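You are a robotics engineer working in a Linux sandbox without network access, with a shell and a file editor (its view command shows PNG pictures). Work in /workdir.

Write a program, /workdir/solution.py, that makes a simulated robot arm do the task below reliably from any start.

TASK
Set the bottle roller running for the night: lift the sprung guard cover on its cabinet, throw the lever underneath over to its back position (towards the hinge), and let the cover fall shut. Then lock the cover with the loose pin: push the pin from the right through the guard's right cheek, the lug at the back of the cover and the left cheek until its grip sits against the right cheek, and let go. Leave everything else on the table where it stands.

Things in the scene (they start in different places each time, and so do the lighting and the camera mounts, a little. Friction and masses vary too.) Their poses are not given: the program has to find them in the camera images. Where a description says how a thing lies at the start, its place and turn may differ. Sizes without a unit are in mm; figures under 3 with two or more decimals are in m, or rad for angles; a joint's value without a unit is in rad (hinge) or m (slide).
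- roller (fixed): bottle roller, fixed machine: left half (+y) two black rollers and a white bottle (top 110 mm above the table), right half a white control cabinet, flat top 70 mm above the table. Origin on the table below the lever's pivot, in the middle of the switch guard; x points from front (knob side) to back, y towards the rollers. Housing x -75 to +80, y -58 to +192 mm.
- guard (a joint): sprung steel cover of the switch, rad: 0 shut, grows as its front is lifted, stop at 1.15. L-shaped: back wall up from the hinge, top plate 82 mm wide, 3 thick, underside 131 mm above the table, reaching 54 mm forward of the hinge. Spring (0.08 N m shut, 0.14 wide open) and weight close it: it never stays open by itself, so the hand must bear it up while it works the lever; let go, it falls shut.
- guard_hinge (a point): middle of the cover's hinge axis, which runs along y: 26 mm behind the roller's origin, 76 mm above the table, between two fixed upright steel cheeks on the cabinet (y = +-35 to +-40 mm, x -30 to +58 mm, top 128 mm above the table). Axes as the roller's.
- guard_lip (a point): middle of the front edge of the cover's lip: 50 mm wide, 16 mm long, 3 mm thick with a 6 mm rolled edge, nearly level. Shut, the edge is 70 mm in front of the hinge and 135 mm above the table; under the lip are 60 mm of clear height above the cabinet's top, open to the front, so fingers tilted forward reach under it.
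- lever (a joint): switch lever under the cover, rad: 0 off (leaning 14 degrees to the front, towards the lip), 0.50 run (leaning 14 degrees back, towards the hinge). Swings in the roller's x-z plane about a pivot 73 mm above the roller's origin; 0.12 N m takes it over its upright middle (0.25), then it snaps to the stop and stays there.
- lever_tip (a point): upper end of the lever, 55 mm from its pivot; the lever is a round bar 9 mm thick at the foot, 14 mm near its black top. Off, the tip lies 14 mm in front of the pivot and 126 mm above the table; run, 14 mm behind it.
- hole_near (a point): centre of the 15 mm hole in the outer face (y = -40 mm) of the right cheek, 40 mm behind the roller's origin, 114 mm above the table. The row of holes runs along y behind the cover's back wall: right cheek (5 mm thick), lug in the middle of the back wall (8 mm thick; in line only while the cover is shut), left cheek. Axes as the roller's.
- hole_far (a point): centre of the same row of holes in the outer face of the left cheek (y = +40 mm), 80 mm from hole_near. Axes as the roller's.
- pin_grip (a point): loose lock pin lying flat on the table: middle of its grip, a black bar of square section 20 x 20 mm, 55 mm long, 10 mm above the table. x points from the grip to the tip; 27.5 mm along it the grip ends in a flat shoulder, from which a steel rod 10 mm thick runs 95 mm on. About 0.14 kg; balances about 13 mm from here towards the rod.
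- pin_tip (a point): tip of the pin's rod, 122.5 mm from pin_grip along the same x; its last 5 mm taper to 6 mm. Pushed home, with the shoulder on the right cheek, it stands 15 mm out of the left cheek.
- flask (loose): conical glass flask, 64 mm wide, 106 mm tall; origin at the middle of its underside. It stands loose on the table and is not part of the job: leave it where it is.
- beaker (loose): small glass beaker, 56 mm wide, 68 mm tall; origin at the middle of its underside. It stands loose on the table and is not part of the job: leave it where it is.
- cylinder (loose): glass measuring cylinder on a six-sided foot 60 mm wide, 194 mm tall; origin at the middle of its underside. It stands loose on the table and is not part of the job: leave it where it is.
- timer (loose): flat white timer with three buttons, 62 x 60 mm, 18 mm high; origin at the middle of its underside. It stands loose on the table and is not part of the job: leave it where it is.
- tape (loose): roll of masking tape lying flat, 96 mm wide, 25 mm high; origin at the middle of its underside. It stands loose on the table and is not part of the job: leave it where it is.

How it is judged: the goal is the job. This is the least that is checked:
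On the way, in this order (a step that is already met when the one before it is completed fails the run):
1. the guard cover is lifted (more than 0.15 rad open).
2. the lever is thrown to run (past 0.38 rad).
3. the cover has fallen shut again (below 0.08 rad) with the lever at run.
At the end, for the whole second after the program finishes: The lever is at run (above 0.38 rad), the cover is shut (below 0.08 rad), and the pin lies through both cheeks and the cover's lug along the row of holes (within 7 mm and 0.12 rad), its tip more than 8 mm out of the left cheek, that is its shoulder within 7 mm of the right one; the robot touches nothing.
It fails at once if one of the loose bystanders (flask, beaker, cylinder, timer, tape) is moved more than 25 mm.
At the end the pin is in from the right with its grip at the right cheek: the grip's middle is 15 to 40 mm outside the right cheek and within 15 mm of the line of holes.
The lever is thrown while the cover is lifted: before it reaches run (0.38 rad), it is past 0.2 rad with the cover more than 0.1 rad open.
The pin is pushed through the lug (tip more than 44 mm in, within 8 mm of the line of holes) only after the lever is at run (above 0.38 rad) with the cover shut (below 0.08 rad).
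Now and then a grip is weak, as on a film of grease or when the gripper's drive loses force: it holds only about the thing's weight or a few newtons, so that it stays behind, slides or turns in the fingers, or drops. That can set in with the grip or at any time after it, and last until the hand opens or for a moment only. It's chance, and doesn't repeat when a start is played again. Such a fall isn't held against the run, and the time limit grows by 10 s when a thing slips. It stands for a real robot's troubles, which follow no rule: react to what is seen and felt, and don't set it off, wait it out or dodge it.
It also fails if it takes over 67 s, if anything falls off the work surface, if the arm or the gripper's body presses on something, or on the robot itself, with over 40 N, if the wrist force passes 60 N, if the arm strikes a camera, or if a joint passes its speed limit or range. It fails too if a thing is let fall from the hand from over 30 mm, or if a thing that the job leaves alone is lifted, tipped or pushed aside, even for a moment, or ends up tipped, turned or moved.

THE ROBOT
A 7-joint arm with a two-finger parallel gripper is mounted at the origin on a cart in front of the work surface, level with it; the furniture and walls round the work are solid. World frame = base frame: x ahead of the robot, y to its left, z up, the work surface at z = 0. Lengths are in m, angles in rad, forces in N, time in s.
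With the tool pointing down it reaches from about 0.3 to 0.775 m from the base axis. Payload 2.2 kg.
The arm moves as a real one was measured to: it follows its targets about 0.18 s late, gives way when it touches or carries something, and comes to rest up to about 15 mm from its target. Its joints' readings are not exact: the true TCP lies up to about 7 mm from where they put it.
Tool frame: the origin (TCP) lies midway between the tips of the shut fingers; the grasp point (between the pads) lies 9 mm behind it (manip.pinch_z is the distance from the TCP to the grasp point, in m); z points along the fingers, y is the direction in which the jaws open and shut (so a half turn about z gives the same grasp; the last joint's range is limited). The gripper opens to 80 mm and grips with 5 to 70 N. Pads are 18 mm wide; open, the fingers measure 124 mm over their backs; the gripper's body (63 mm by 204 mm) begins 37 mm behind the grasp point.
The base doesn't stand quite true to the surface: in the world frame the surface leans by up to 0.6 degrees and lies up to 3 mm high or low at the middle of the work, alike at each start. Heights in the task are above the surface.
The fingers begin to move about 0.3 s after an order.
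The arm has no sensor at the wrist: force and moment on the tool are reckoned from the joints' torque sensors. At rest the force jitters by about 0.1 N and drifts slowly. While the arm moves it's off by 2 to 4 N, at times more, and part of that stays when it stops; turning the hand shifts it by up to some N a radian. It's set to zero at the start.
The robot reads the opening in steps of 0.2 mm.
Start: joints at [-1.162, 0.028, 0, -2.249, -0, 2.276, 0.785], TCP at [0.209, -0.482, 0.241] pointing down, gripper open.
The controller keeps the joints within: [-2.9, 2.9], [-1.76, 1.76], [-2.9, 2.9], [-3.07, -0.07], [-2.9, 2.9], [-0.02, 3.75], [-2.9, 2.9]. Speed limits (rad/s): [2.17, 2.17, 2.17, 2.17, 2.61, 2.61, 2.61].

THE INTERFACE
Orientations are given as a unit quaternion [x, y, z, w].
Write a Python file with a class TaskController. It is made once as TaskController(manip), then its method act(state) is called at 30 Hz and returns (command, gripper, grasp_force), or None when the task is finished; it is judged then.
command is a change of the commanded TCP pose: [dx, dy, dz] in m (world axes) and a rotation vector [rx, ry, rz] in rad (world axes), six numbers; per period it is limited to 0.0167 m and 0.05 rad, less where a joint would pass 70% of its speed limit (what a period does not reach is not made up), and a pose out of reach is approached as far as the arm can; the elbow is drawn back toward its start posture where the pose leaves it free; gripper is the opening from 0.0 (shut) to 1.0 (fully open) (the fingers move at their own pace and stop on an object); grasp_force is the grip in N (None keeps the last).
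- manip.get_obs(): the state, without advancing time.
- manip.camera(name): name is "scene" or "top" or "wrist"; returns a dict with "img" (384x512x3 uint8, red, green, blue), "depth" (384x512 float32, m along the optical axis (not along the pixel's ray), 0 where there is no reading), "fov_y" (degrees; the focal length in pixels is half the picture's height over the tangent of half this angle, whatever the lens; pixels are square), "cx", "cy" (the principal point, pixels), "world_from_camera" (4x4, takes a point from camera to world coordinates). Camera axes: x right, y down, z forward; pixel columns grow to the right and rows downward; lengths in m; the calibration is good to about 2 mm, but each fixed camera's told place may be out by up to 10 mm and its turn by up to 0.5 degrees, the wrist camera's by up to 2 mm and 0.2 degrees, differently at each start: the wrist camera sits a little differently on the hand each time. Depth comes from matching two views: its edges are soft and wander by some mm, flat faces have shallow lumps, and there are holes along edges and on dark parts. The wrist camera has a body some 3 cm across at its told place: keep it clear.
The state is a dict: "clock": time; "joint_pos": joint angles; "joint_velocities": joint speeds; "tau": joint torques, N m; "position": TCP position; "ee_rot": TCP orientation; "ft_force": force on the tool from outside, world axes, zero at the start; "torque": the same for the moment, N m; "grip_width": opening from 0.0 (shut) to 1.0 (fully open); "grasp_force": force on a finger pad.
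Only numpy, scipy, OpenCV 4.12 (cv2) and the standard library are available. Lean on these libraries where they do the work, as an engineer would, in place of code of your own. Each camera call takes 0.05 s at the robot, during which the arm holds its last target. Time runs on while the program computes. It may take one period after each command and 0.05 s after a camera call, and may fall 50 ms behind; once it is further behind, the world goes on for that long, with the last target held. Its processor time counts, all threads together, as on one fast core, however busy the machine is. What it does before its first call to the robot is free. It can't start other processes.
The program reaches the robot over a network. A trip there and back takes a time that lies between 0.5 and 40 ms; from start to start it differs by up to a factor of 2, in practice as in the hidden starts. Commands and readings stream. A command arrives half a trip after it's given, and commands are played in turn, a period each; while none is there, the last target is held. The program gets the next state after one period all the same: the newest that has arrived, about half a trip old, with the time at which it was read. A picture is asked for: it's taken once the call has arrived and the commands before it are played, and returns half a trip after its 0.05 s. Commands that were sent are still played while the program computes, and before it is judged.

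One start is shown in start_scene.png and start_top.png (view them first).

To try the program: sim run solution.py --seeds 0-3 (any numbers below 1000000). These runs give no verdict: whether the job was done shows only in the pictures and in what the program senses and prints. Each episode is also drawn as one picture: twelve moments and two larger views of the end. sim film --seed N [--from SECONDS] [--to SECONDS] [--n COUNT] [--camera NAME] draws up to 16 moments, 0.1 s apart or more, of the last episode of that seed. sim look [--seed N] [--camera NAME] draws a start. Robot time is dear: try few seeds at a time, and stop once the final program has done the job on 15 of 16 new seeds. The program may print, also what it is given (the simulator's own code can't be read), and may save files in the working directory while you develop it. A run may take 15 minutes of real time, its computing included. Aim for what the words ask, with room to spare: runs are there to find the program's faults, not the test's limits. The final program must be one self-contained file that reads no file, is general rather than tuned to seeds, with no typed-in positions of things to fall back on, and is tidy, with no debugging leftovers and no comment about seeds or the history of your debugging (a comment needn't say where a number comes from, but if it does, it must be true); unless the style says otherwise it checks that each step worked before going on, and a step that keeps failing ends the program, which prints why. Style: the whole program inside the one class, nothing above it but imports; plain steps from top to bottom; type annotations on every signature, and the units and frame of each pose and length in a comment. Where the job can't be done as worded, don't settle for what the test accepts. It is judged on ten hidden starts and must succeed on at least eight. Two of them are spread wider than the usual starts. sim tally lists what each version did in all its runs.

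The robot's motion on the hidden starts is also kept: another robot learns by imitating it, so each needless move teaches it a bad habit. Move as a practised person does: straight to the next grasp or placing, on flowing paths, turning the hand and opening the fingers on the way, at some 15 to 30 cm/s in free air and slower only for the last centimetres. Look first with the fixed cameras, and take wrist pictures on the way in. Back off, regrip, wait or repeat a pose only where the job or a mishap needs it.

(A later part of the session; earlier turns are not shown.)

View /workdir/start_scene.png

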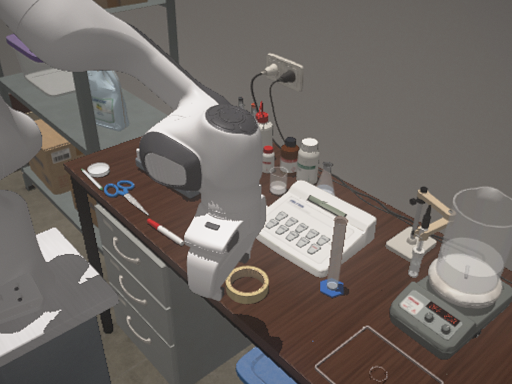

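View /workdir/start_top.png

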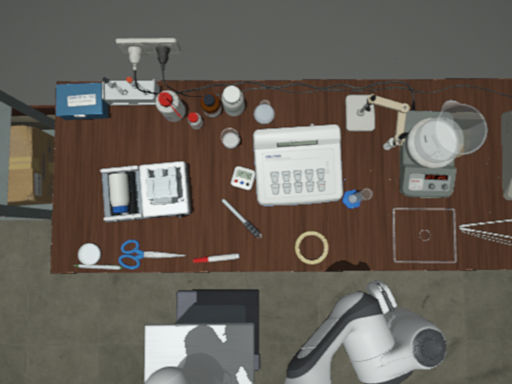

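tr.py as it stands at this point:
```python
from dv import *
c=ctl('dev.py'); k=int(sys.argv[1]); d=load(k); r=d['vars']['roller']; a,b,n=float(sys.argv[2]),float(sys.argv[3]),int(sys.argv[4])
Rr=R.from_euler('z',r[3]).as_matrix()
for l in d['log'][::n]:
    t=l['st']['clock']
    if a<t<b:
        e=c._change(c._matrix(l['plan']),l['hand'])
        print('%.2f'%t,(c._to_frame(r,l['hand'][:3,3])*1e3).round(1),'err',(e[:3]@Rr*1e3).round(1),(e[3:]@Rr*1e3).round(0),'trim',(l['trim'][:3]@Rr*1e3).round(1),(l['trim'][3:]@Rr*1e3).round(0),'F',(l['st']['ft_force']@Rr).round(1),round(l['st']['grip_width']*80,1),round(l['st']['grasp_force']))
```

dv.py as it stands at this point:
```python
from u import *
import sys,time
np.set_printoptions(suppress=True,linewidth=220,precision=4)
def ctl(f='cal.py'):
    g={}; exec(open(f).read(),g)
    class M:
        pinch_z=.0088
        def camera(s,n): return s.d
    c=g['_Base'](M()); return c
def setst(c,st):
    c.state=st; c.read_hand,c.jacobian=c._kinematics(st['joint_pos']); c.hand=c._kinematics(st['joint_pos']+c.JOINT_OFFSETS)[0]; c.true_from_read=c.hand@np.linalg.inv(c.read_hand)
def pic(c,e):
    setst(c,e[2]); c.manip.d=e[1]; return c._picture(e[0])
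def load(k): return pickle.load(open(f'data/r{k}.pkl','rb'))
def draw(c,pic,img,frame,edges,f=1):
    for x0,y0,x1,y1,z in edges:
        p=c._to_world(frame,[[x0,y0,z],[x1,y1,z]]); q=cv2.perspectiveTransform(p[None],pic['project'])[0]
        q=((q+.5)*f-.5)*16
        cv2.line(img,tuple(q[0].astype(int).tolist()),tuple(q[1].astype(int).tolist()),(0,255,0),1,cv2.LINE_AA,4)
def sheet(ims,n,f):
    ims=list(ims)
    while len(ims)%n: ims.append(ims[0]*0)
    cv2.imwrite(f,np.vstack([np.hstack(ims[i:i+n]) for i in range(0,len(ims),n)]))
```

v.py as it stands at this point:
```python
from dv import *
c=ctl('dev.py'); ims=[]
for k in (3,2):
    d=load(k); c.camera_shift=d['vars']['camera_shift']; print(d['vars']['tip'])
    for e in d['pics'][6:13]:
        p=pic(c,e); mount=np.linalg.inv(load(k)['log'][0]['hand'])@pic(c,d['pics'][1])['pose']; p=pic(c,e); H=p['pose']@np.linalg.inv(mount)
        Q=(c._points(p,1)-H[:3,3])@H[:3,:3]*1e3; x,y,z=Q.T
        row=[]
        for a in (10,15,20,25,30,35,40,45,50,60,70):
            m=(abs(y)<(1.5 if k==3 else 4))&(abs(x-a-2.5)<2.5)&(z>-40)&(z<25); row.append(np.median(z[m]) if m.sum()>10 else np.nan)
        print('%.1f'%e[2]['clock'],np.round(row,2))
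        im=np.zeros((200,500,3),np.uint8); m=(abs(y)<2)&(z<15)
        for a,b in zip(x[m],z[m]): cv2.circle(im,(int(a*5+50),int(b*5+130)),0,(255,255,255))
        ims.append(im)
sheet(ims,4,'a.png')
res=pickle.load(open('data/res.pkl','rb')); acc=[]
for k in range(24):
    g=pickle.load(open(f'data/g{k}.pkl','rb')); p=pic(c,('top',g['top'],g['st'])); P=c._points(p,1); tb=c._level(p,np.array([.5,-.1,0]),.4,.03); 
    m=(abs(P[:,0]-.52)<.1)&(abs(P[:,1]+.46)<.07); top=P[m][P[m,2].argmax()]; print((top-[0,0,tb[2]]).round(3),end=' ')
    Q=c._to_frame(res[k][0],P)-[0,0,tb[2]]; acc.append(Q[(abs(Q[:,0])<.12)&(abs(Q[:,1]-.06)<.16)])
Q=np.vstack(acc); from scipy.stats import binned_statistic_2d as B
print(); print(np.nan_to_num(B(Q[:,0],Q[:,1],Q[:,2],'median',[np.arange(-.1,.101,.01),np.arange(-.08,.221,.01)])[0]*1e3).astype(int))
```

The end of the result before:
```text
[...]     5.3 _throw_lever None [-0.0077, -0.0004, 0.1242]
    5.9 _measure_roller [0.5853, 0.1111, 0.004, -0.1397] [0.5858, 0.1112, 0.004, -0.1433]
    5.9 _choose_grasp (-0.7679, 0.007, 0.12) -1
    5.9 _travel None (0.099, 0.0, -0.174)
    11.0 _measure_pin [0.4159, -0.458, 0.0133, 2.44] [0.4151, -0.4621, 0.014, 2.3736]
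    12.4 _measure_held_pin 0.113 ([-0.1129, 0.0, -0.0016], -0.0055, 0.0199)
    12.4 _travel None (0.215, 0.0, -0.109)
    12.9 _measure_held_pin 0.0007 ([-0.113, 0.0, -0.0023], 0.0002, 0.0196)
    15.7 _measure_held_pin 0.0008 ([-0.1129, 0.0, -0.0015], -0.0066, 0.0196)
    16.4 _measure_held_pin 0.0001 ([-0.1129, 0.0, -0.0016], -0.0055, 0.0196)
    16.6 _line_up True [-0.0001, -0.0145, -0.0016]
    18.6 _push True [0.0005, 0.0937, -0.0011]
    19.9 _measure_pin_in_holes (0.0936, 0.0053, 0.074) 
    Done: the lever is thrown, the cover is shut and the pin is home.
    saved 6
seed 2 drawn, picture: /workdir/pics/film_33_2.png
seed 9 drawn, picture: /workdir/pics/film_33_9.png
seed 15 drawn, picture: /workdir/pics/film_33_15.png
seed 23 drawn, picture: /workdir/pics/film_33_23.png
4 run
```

```bash
cd /workdir; python3 tr.py 4 2.9 6.2 2; python3 tr.py 7 9 11 2; cat > v.py <<'E'
from dv import *
c=ctl('dev.py'); ims=[]
for k in (2,3,4,5,6,7):
    d=load(k); c.camera_shift=d['vars']['camera_shift']; r=d['vars']['roller']; e=d['pics'][2]; p=pic(c,e)
    print(k,np.array([c._measure_roller(p,r+[.002,.002,0,a],.01)[3] for a in (-.05,-.035,-.02,0,.02,.035,.05)])-r[3])
    g=np.stack([*np.mgrid[-.055:.025:.00016,-.055:.055:.00016]],-1); g=np.dstack([g,np.full(g.shape[:2],.1335)])
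    im=np.nan_to_num(np.dstack([c._sample(p,e[1]['img'][...,k].astype(np.float32),c._to_world(r,g)) for k in(2,1,0)])).astype(np.uint8).copy()
    for x in (-28.5,): im[int((x+55)*6.25),::6]=(0,0,255)
    for y in (-41,-25,25,41): im[::6,int((y+55)*6.25)]=(0,0,255)
    ims.append(im[::-1,::-1])
sheet(ims,3,'a.png')
d=load(4); c.camera_shift=d['vars']['camera_shift']; r=d['vars']['roller']; p=pic(c,d['pics'][3]); x,y,z=c._to_frame(r,c._points(p,1)).T; H=p['pose']@np.linalg.inv(d['vars']['mount']); print(c._to_frame(r,H[:3,3]))
for a in np.arange(-.02,.06,.004): m=(abs(y)<.01)&(abs(x-a)<.001)&(z>.1); print(round(a,3),np.median(z[m]).round(4) if m.any() else None,end='; ')
E
python3 v.py
```

View /workdir/a.png

```text
2.96 [-71.2 -48.5 147.4] err [  0.1 -42.2   4. ] [ -6.  20. -58.] trim [-0.3  1.4  0.6] [ 0. -3.  3.] F [-1.   0.6 -0.7] 1.9 0
3.02 [-72.6 -31.  146.5] err [ -1.  -29.9   3.4] [ -5.  14. -41.] trim [-0.2  1.2  0.5] [ 1. -3.  3.] F [ 0.3 -0.3 -1. ] 1.9 0
3.17 [-73.6  -4.3 144.3] err [-2.  -5.1  1.4] [ -1.   5. -11.] trim [0.1 0.4 0.4] [ 1. -3.  2.] F [0.6 0.9 0.9] 1.9 0
3.24 [-73.2   0.5 143.2] err [-2.1 -0.4  1.6] [-0.  4. -7.] trim [ 0.3 -0.5  0.4] [ 1. -3.  1.] F [0.3 1.1 0.7] 1.9 0
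3.31 [-72.3   1.7 142.3] err [-2.1  0.8  3.6] [ 1.  4. -7.] trim [ 0.5 -1.2  0.3] [ 1. -3.  1.] F [-0.1  0.4  1.8] 1.9 0
3.38 [-70.8   0.1 141.6] err [-2.4 -0.7  7.6] [  1.   4. -10.] trim [ 0.6 -1.4  0.2] [ 1. -3.  1.] F [1.4 1.1 1.2] 1.9 0
3.44 [-69.2  -2.2 140.8] err [-2.9 -2.8 12.7] [ -0.   1. -10.] trim [ 0.5 -1.1 -0.1] [ 1. -4.  2.] F [-0.2  0.2  0.3] 1.9 0
3.51 [-67.9  -3.6 139.1] err [-3.9 -4.  17.3] [-3. -3. -8.] trim [ 0.5 -0.7 -0.6] [ 1. -3.  3.] F [ 0.1 -1.6  1.5] 1.9 0
3.58 [-67.   -3.4 136. ] err [-5.1 -3.6 19.9] [-4. -6. -5.] trim [ 0.4 -0.2 -1.1] [ 2. -3.  3.] F [-0.2  1.   2.6] 1.9 0
3.64 [-66.4  -2.  131.1] err [-6.  -2.1 19.5] [-5. -7. -3.] trim [ 0.4  0.1 -1.6] [ 2. -2.  3.] F [-0.9  0.8  2.6] 1.9 0
3.71 [-65.5  -0.4 124.9] err [-6.3 -0.4 15.8] [-3. -5. -2.] trim [ 0.5  0.2 -1.8] [ 2. -1.  2.] F [-1.1  0.6  1. ] 1.9 0
3.77 [-64.2   0.6 118.1] err [-6.3  0.6  9.5] [-1. -2. -1.] trim [ 0.7  0.2 -1.8] [ 3. -1.  2.] F [-0.5  1.2  2.4] 1.9 0
3.84 [-62.4   0.8 111.8] err [-6.4  0.8  2.4] [ 1.  3. -2.] trim [ 0.9  0.1 -1.4] [ 2. -1.  2.] F [-1.4  2.4  1.4] 1.9 0
3.91 [-60.3   0.4 106.9] err [-7.1  0.4 -3.8] [ 3.  7. -3.] trim [ 1.1  0.1 -0.7] [ 2. -2.  2.] F [-0.8  1.7  1. ] 1.9 0
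3.98 [-57.7  -0.  104.6] err [-7.5 -0.  -7.5] [ 3.  9. -5.] trim [1.3 0.1 0.2] [ 2. -3.  3.] F [-0.6  1.2 -0.6] 1.9 0
4.04 [-54.4   0.2 105.3] err [-7.3  0.2 -8.1] [ 4.  6. -7.] trim [1.3 0.1 1. ] [ 1. -4.  3.] F [ 1.1  0.2 -0.3] 1.9 0
4.11 [-50.5   0.2 107.8] err [-6.4  0.2 -7. ] [ 5.  2. -7.] trim [1.1 0.  1.5] [ 1. -4.  4.] F [0.3 0.6 1.6] 1.9 0
4.17 [-46.6  -0.1 110.1] err [-5.6 -0.1 -6. ] [ 5. -0. -7.] trim [0.8 0.  1.8] [ 0. -4.  5.] F [-6.9  0.2  4.6] 1.9 3
4.24 [-45.1  -0.1 111.7] err [-7.2 -0.1 -5.5] [ 4.  1. -5.] trim [0.5 0.1 2. ] [-0. -4.  6.] F [-6.1  1.5  4. ] 1.9 2
4.31 [-44.2  -0.2 112.7] err [-9.5 -0.2 -5.1] [ 2.  4. -4.] trim [0.5 0.1 2.2] [-1. -4.  6.] F [-3.8  1.1  2.8] 1.9 2
4.38 [-42.9  -0.1 113.7] err [-11.5  -0.1  -4.3] [ 0.  6. -4.] trim [0.7 0.1 2.5] [-1. -5.  7.] F [-2.5  1.   3.6] 1.9 2
4.44 [-40.7  -0.1 115.1] err [-12.6  -0.1  -2.9] [-0.  7. -4.] trim [1.1 0.1 2.6] [-1. -6.  7.] F [-3.5  2.7  3.8] 1.9 2
4.51 [-37.4   0.  117.2] err [-12.7   0.   -0.8] [-0.  5. -3.] trim [1.5 0.1 2.6] [-1. -7.  7.] F [-5.6  1.9  2.3] 1.9 1
4.58 [-33.6   0.1 119.8] err [-12.2   0.1   1.8] [-0.  2. -3.] trim [1.8 0.1 2.4] [-1. -7.  8.] F [-4.   2.3  4. ] 1.9 1
4.64 [-29.5   0.1 121.9] err [-11.4   0.1   3.9] [-1. -1. -3.] trim [2.  0.1 1.9] [-1. -7.  8.] F [-2.6  0.6  1.9] 1.9 1
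4.71 [-25.6   0.1 122.9] err [-10.8   0.1   4.9] [-1. -3. -3.] trim [2.2 0.1 1.3] [-1. -6.  8.] F [-1.5  0.2  2.3] 1.9 1
4.78 [-22.1   0.1 122.6] err [-10.5   0.1   4.6] [-1. -2. -2.] trim [2.3 0.1 0.7] [-0. -6.  9.] F [-5.2  0.4  6.2] 1.9 5
4.84 [-18.7   0.1 123.6] err [-9.7  0.1  5.6] [ 0. -5. -2.] trim [2.3 0.  0.1] [-0. -5.  9.] F [-5.1  0.8  6.5] 1.9 3
4.91 [-15.6   0.  124.2] err [-8.1  0.   6.2] [ 0. -5. -2.] trim [ 2.4  0.  -0.7] [-0. -5.  9.] F [-5.   0.1  6.3] 1.9 4
4.97 [-12.1   0.  124.7] err [-5.   0.   6.7] [ 1. -7. -2.] trim [ 2.3  0.  -1.5] [-1. -4.  9.] F [-4.1  0.5  6.2] 1.9 3
5.04 [ -8.3  -0.  124.9] err [-1.3 -0.   6.9] [ 1. -8. -2.] trim [ 2.   0.  -2.4] [-1. -3.  9.] F [-3.3  0.6  6.6] 1.9 4
5.19 [ -1.1  -0.2 124.7] err [ 7.5 -0.2  6.7] [  0. -13.  -1.] trim [ 1.1  0.1 -3.3] [-1. -1. 10.] F [-0.6  0.2  8.5] 1.9 3
5.26 [  0.7  -0.3 124.4] err [14.8 -0.3  6.5] [ -1. -14.  -1.] trim [-0.1  0.1 -4.1] [-1.  0. 10.] F [0.4 0.1 8.7] 1.9 4
5.33 [  1.1  -0.2 124.3] err [25.1 -0.2  6.6] [ -3. -16.  -0.] trim [-1.7  0.1 -4.9] [-0.  2. 10.] F [ 0.2 -0.7  9.1] 1.9 4
5.39 [  0.6  -0.1 124.1] err [37.9 -0.1  6.7] [ -3. -19.   2.] trim [-3.3  0.1 -5.5] [-0.  4.  9.] F [ 0.8 -1.1 12.2] 1.9 5
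5.46 [ -2.2  -0.1 124.2] err [49.5 -0.1  7.3] [ -1. -24.   5.] trim [-4.8  0.1 -5.8] [0. 6. 9.] F [ 2.8 -1.1 12.3] 1.9 6
5.53 [ -9.3  -0.  124.2] err [56.9 -0.   7.7] [  2. -27.   7.] trim [-6.2  0.1 -6.1] [0. 7. 8.] F [ 0.8  0.3 11.4] 1.9 6
5.59 [-22.8   0.1 122.1] err [57.9  0.1  6.1] [ -0. -23.   8.] trim [-7.1  0.1 -6.2] [0. 8. 7.] F [-0.   0.3  5. ] 1.9 3
5.66 [-42.2   0.4 115.5] err [52.8  0.4  0. ] [-7. -8. 10.] trim [-7.5  0.1 -5.9] [0. 9. 7.] F [ 0.8 -0.1 -0.4] 1.9 0
5.72 [-62.4   1.2 108.1] err [44.8  1.2 -6.9] [-10.   7.  13.] trim [-7.5  0.1 -5.4] [1. 8. 6.] F [ 0.7  1.4 -0. ] 1.9 0
5.87 [-96.2   2.  101.1] err [ 19.    2.  -13.4] [-9. 18. 15.] trim [-6.8 -0.1 -4.1] [1. 7. 4.] F [-1.3 -0.2  0. ] 1.9 0
5.93 [-105.6    1.6  102. ] err [ 13.1   1.6 -12.3] [-6. 17. 12.] trim [-6.1 -0.3 -2.7] [2. 5. 3.] F [-1.8  0.7 -0.3] 1.9 0
6.00 [-111.6    0.9  104.7] err [ 6.9  0.9 -9.8] [-2. 14.  8.] trim [-5.4 -0.4 -1.5] [2. 3. 2.] F [-0.3  1.6 -0.1] 1.9 0
6.07 [-115.7    0.3  108.5] err [ 0.8  0.3 -6.8] [1. 8. 4.] trim [-4.7 -0.4 -0.5] [2. 2. 1.] F [-0.9  1.1 -0.5] 1.9 0
6.13 [-117.9    0.   112.5] err [-4.3  0.  -3.9] [4. 3. 3.] trim [-4.2 -0.4 -0.1] [2. 1. 1.] F [-0.9  0.1  0.2] 2.2 0
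9.06 [-142.1  -80.6    1.8] err [ 0.6  0.1 -1.3] [0. 1. 4.] trim [-0.1 -0.5 -0.3] [0. 0. 8.] F [-5.4  3.4 -2.1] 40.0 0
9.12 [-142.   -80.3    1.7] err [ 0.7  0.4 -1.5] [-1.  1.  6.] trim [-0.2 -0.5  0.2] [1. 0. 7.] F [-5.5  3.3 -0.6] 40.0 0
9.19 [-141.7  -79.8    2. ] err [ 1.   0.8 -1.2] [-1.  1.  6.] trim [-0.3 -0.6  0.5] [ 1. -0.  6.] F [-4.9  3.9  0.3] 40.0 0
9.26 [-141.3  -79.7    2.5] err [ 1.4  0.9 -0.7] [-2. -0.  6.] trim [-0.5 -0.7  0.6] [ 1. -0.  6.] F [-4.8  3.6 -0.1] 39.8 0
9.32 [-141.1  -80.     2.9] err [ 1.6  0.6 -0.2] [-2. -1.  6.] trim [-0.7 -0.8  0.7] [ 1. -0.  5.] F [-4.8  4.7 -1.3] 35.9 0
9.39 [-141.   -80.3    3.1] err [ 1.7  0.3 -0.1] [-2. -1.  4.] trim [-0.9 -0.9  0.7] [2. 0. 4.] F [-4.9  4.3 -1.5] 30.1 0
9.46 [-141.1  -80.5    3. ] err [ 1.6  0.1 -0.1] [-1. -1.  0.] trim [-1.1 -0.9  0.7] [2. 0. 4.] F [-4.4  4.1 -1. ] 23.5 0
9.53 [-141.4  -80.6    3. ] err [ 1.4  0.1 -0.3] [-0. -1. -4.] trim [-1.3 -0.9  0.7] [2. 0. 4.] F [-4.   3.3 -2. ] 19.6 50
9.68 [-141.7  -80.7    3. ] err [ 1.1 -0.  -2. ] [ 1. -1. -8.] trim [-1.5 -0.9  0.8] [2. 1. 5.] F [-4.5  3.3 -0.5] 19.6 50
9.74 [-141.8  -80.6    3. ] err [ 0.9  0.  -7.9] [ 1. -1. -8.] trim [-1.6 -0.9  1. ] [2. 1. 6.] F [-4.5  3.4 -0.8] 19.9 10
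9.81 [-142.   -80.6    3.1] err [  0.7   0.1 -19.2] [ 1. -0. -8.] trim [-1.7 -0.9  1.6] [2. 1. 7.] F [-4.8  3.2 -1.4] 19.9 7
9.88 [-142.4  -80.7    3.9] err [  0.3  -0.  -34.4] [ 1. -0. -6.] trim [-1.7 -0.9  2.5] [1. 1. 8.] F [-3.4  2.6 -2.7] 19.9 7
9.94 [-142.7  -81.1    7.2] err [  0.1  -0.4 -49.6] [ 1.  1. -4.] trim [-1.6 -0.9  3.4] [1. 1. 8.] F [-5.6  4.5 -5.7] 19.9 7
10.01 [-142.1  -81.2   14.8] err [  0.5  -0.5 -60.2] [ 2.  3. -2.] trim [-1.6 -0.8  4.1] [1. 1. 8.] F [-5.5  4.3 -5.6] 19.6 7
10.07 [-140.2  -81.1   27.6] err [  2.   -0.1 -62.9] [4. 3. 5.] trim [-1.6 -0.7  4.7] [1. 0. 7.] F [-4.   2.5 -4.2] 9.5 0
10.14 [-137.6  -81.2   45.2] err [  4.2   0.1 -58.4] [4. 2. 9.] trim [-1.7 -0.7  5.1] [1. 0. 7.] F [-4.5  4.8 -3.8] 2.4 0
10.21 [-135.4  -81.6   65.3] err [  6.1  -0.2 -49.7] [ 3.  0. 11.] trim [-1.9 -0.6  5.3] [1. 0. 7.] F [-4.5  3.8 -2.7] 0.5 0
10.28 [-134.5  -82.    85.4] err [  6.9  -0.4 -39. ] [ 1. -2. 10.] trim [-2.3 -0.6  5.2] [0. 0. 7.] F [-4.7  4.5 -1.1] 0.5 0
10.34 [-134.8  -82.1  103.4] err [  6.4  -0.5 -29.3] [-1. -4.  7.] trim [-2.6 -0.5  4.8] [0. 0. 6.] F [-3.5  3.6 -1.9] 0.5 0
10.41 [-136.1  -82.2  118.2] err [  5.2  -0.6 -24. ] [-3. -4.  4.] trim [-2.9 -0.4  4.3] [1. 1. 6.] F [-4.2  5.1 -0.6] 0.5 0
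10.47 [-137.8  -82.4  129.4] err [  3.5  -0.8 -24.3] [-4. -4.  1.] trim [-3.2 -0.3  3.7] [1. 1. 6.] F [-5.5  4.3 -2.2] 2.2 0
10.62 [-140.4  -82.7  145.9] err [  0.9  -1.2 -20.4] [-2. -1. -1.] trim [-3.2 -0.2  3.4] [1. 1. 6.] F [-4.9  3.8 -2.9] 15.3 0
10.69 [-141.   -82.8  150.4] err [  0.3  -1.2 -28.1] [-2. -1. -1.] trim [-3.2 -0.1  3.4] [1. 1. 6.] F [-3.6  4.8 -2.1] 21.8 0
10.76 [-141.8  -82.7  154.9] err [ -0.5  -1.1 -34.1] [-1.  1. -1.] trim [-3.  -0.   3.8] [1. 1. 6.] F [-4.   4.5 -2.1] 28.4 0
10.82 [-142.   -82.8  162. ] err [ -0.7  -1.2 -35.2] [ 1.  3. -2.] trim [-2.9  0.1  4.3] [1. 1. 6.] F [-4.4  4.3 -2.5] 35.2 0
10.97 [-139.8  -83.   185.9] err [  1.5  -1.4 -16.5] [ 1.  2. -2.] trim [-3.   0.2  4.2] [1. 1. 6.] F [-4.9  3.8 -1.4] 39.8 0
2 [-0.0255 -0.005  -0.0031 -0.0031  0.0031 -0.0021  0.0039]
3 [-0.0326 -0.0293 -0.0295 -0.0294 -0.0303 -0.0297 -0.0299]
4 [ 0.0003  0.0013 -0.0039 -0.0005 -0.004  -0.0024 -0.0002]
5 [-0.0049 -0.0054  0.0122 -0.0022  0.0014 -0.0051 -0.0084]
6 [ 0.0028  0.0026  0.0007 -0.     -0.0011  0.0004 -0.0003]
7 [ 0.0002  0.0011  0.0003  0.0007 -0.0009  0.0013  0.0022]
[-0.0069 -0.0001  0.1249]
-0.02 None; -0.016 None; -0.012 None; -0.008 None; -0.004 0.163; 0.0 0.1592; 0.004 0.1561; 0.008 0.1529; 0.012 0.1507; 0.016 0.1484; 0.02 0.1462; 0.024 0.1439; 0.028 0.1417; 0.032 0.1396; 0.036 0.1371; 0.04 0.1349; 0.044 0.1327; 0.048 0.1304; 0.052 0.1281; 0.056 0.126;
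```

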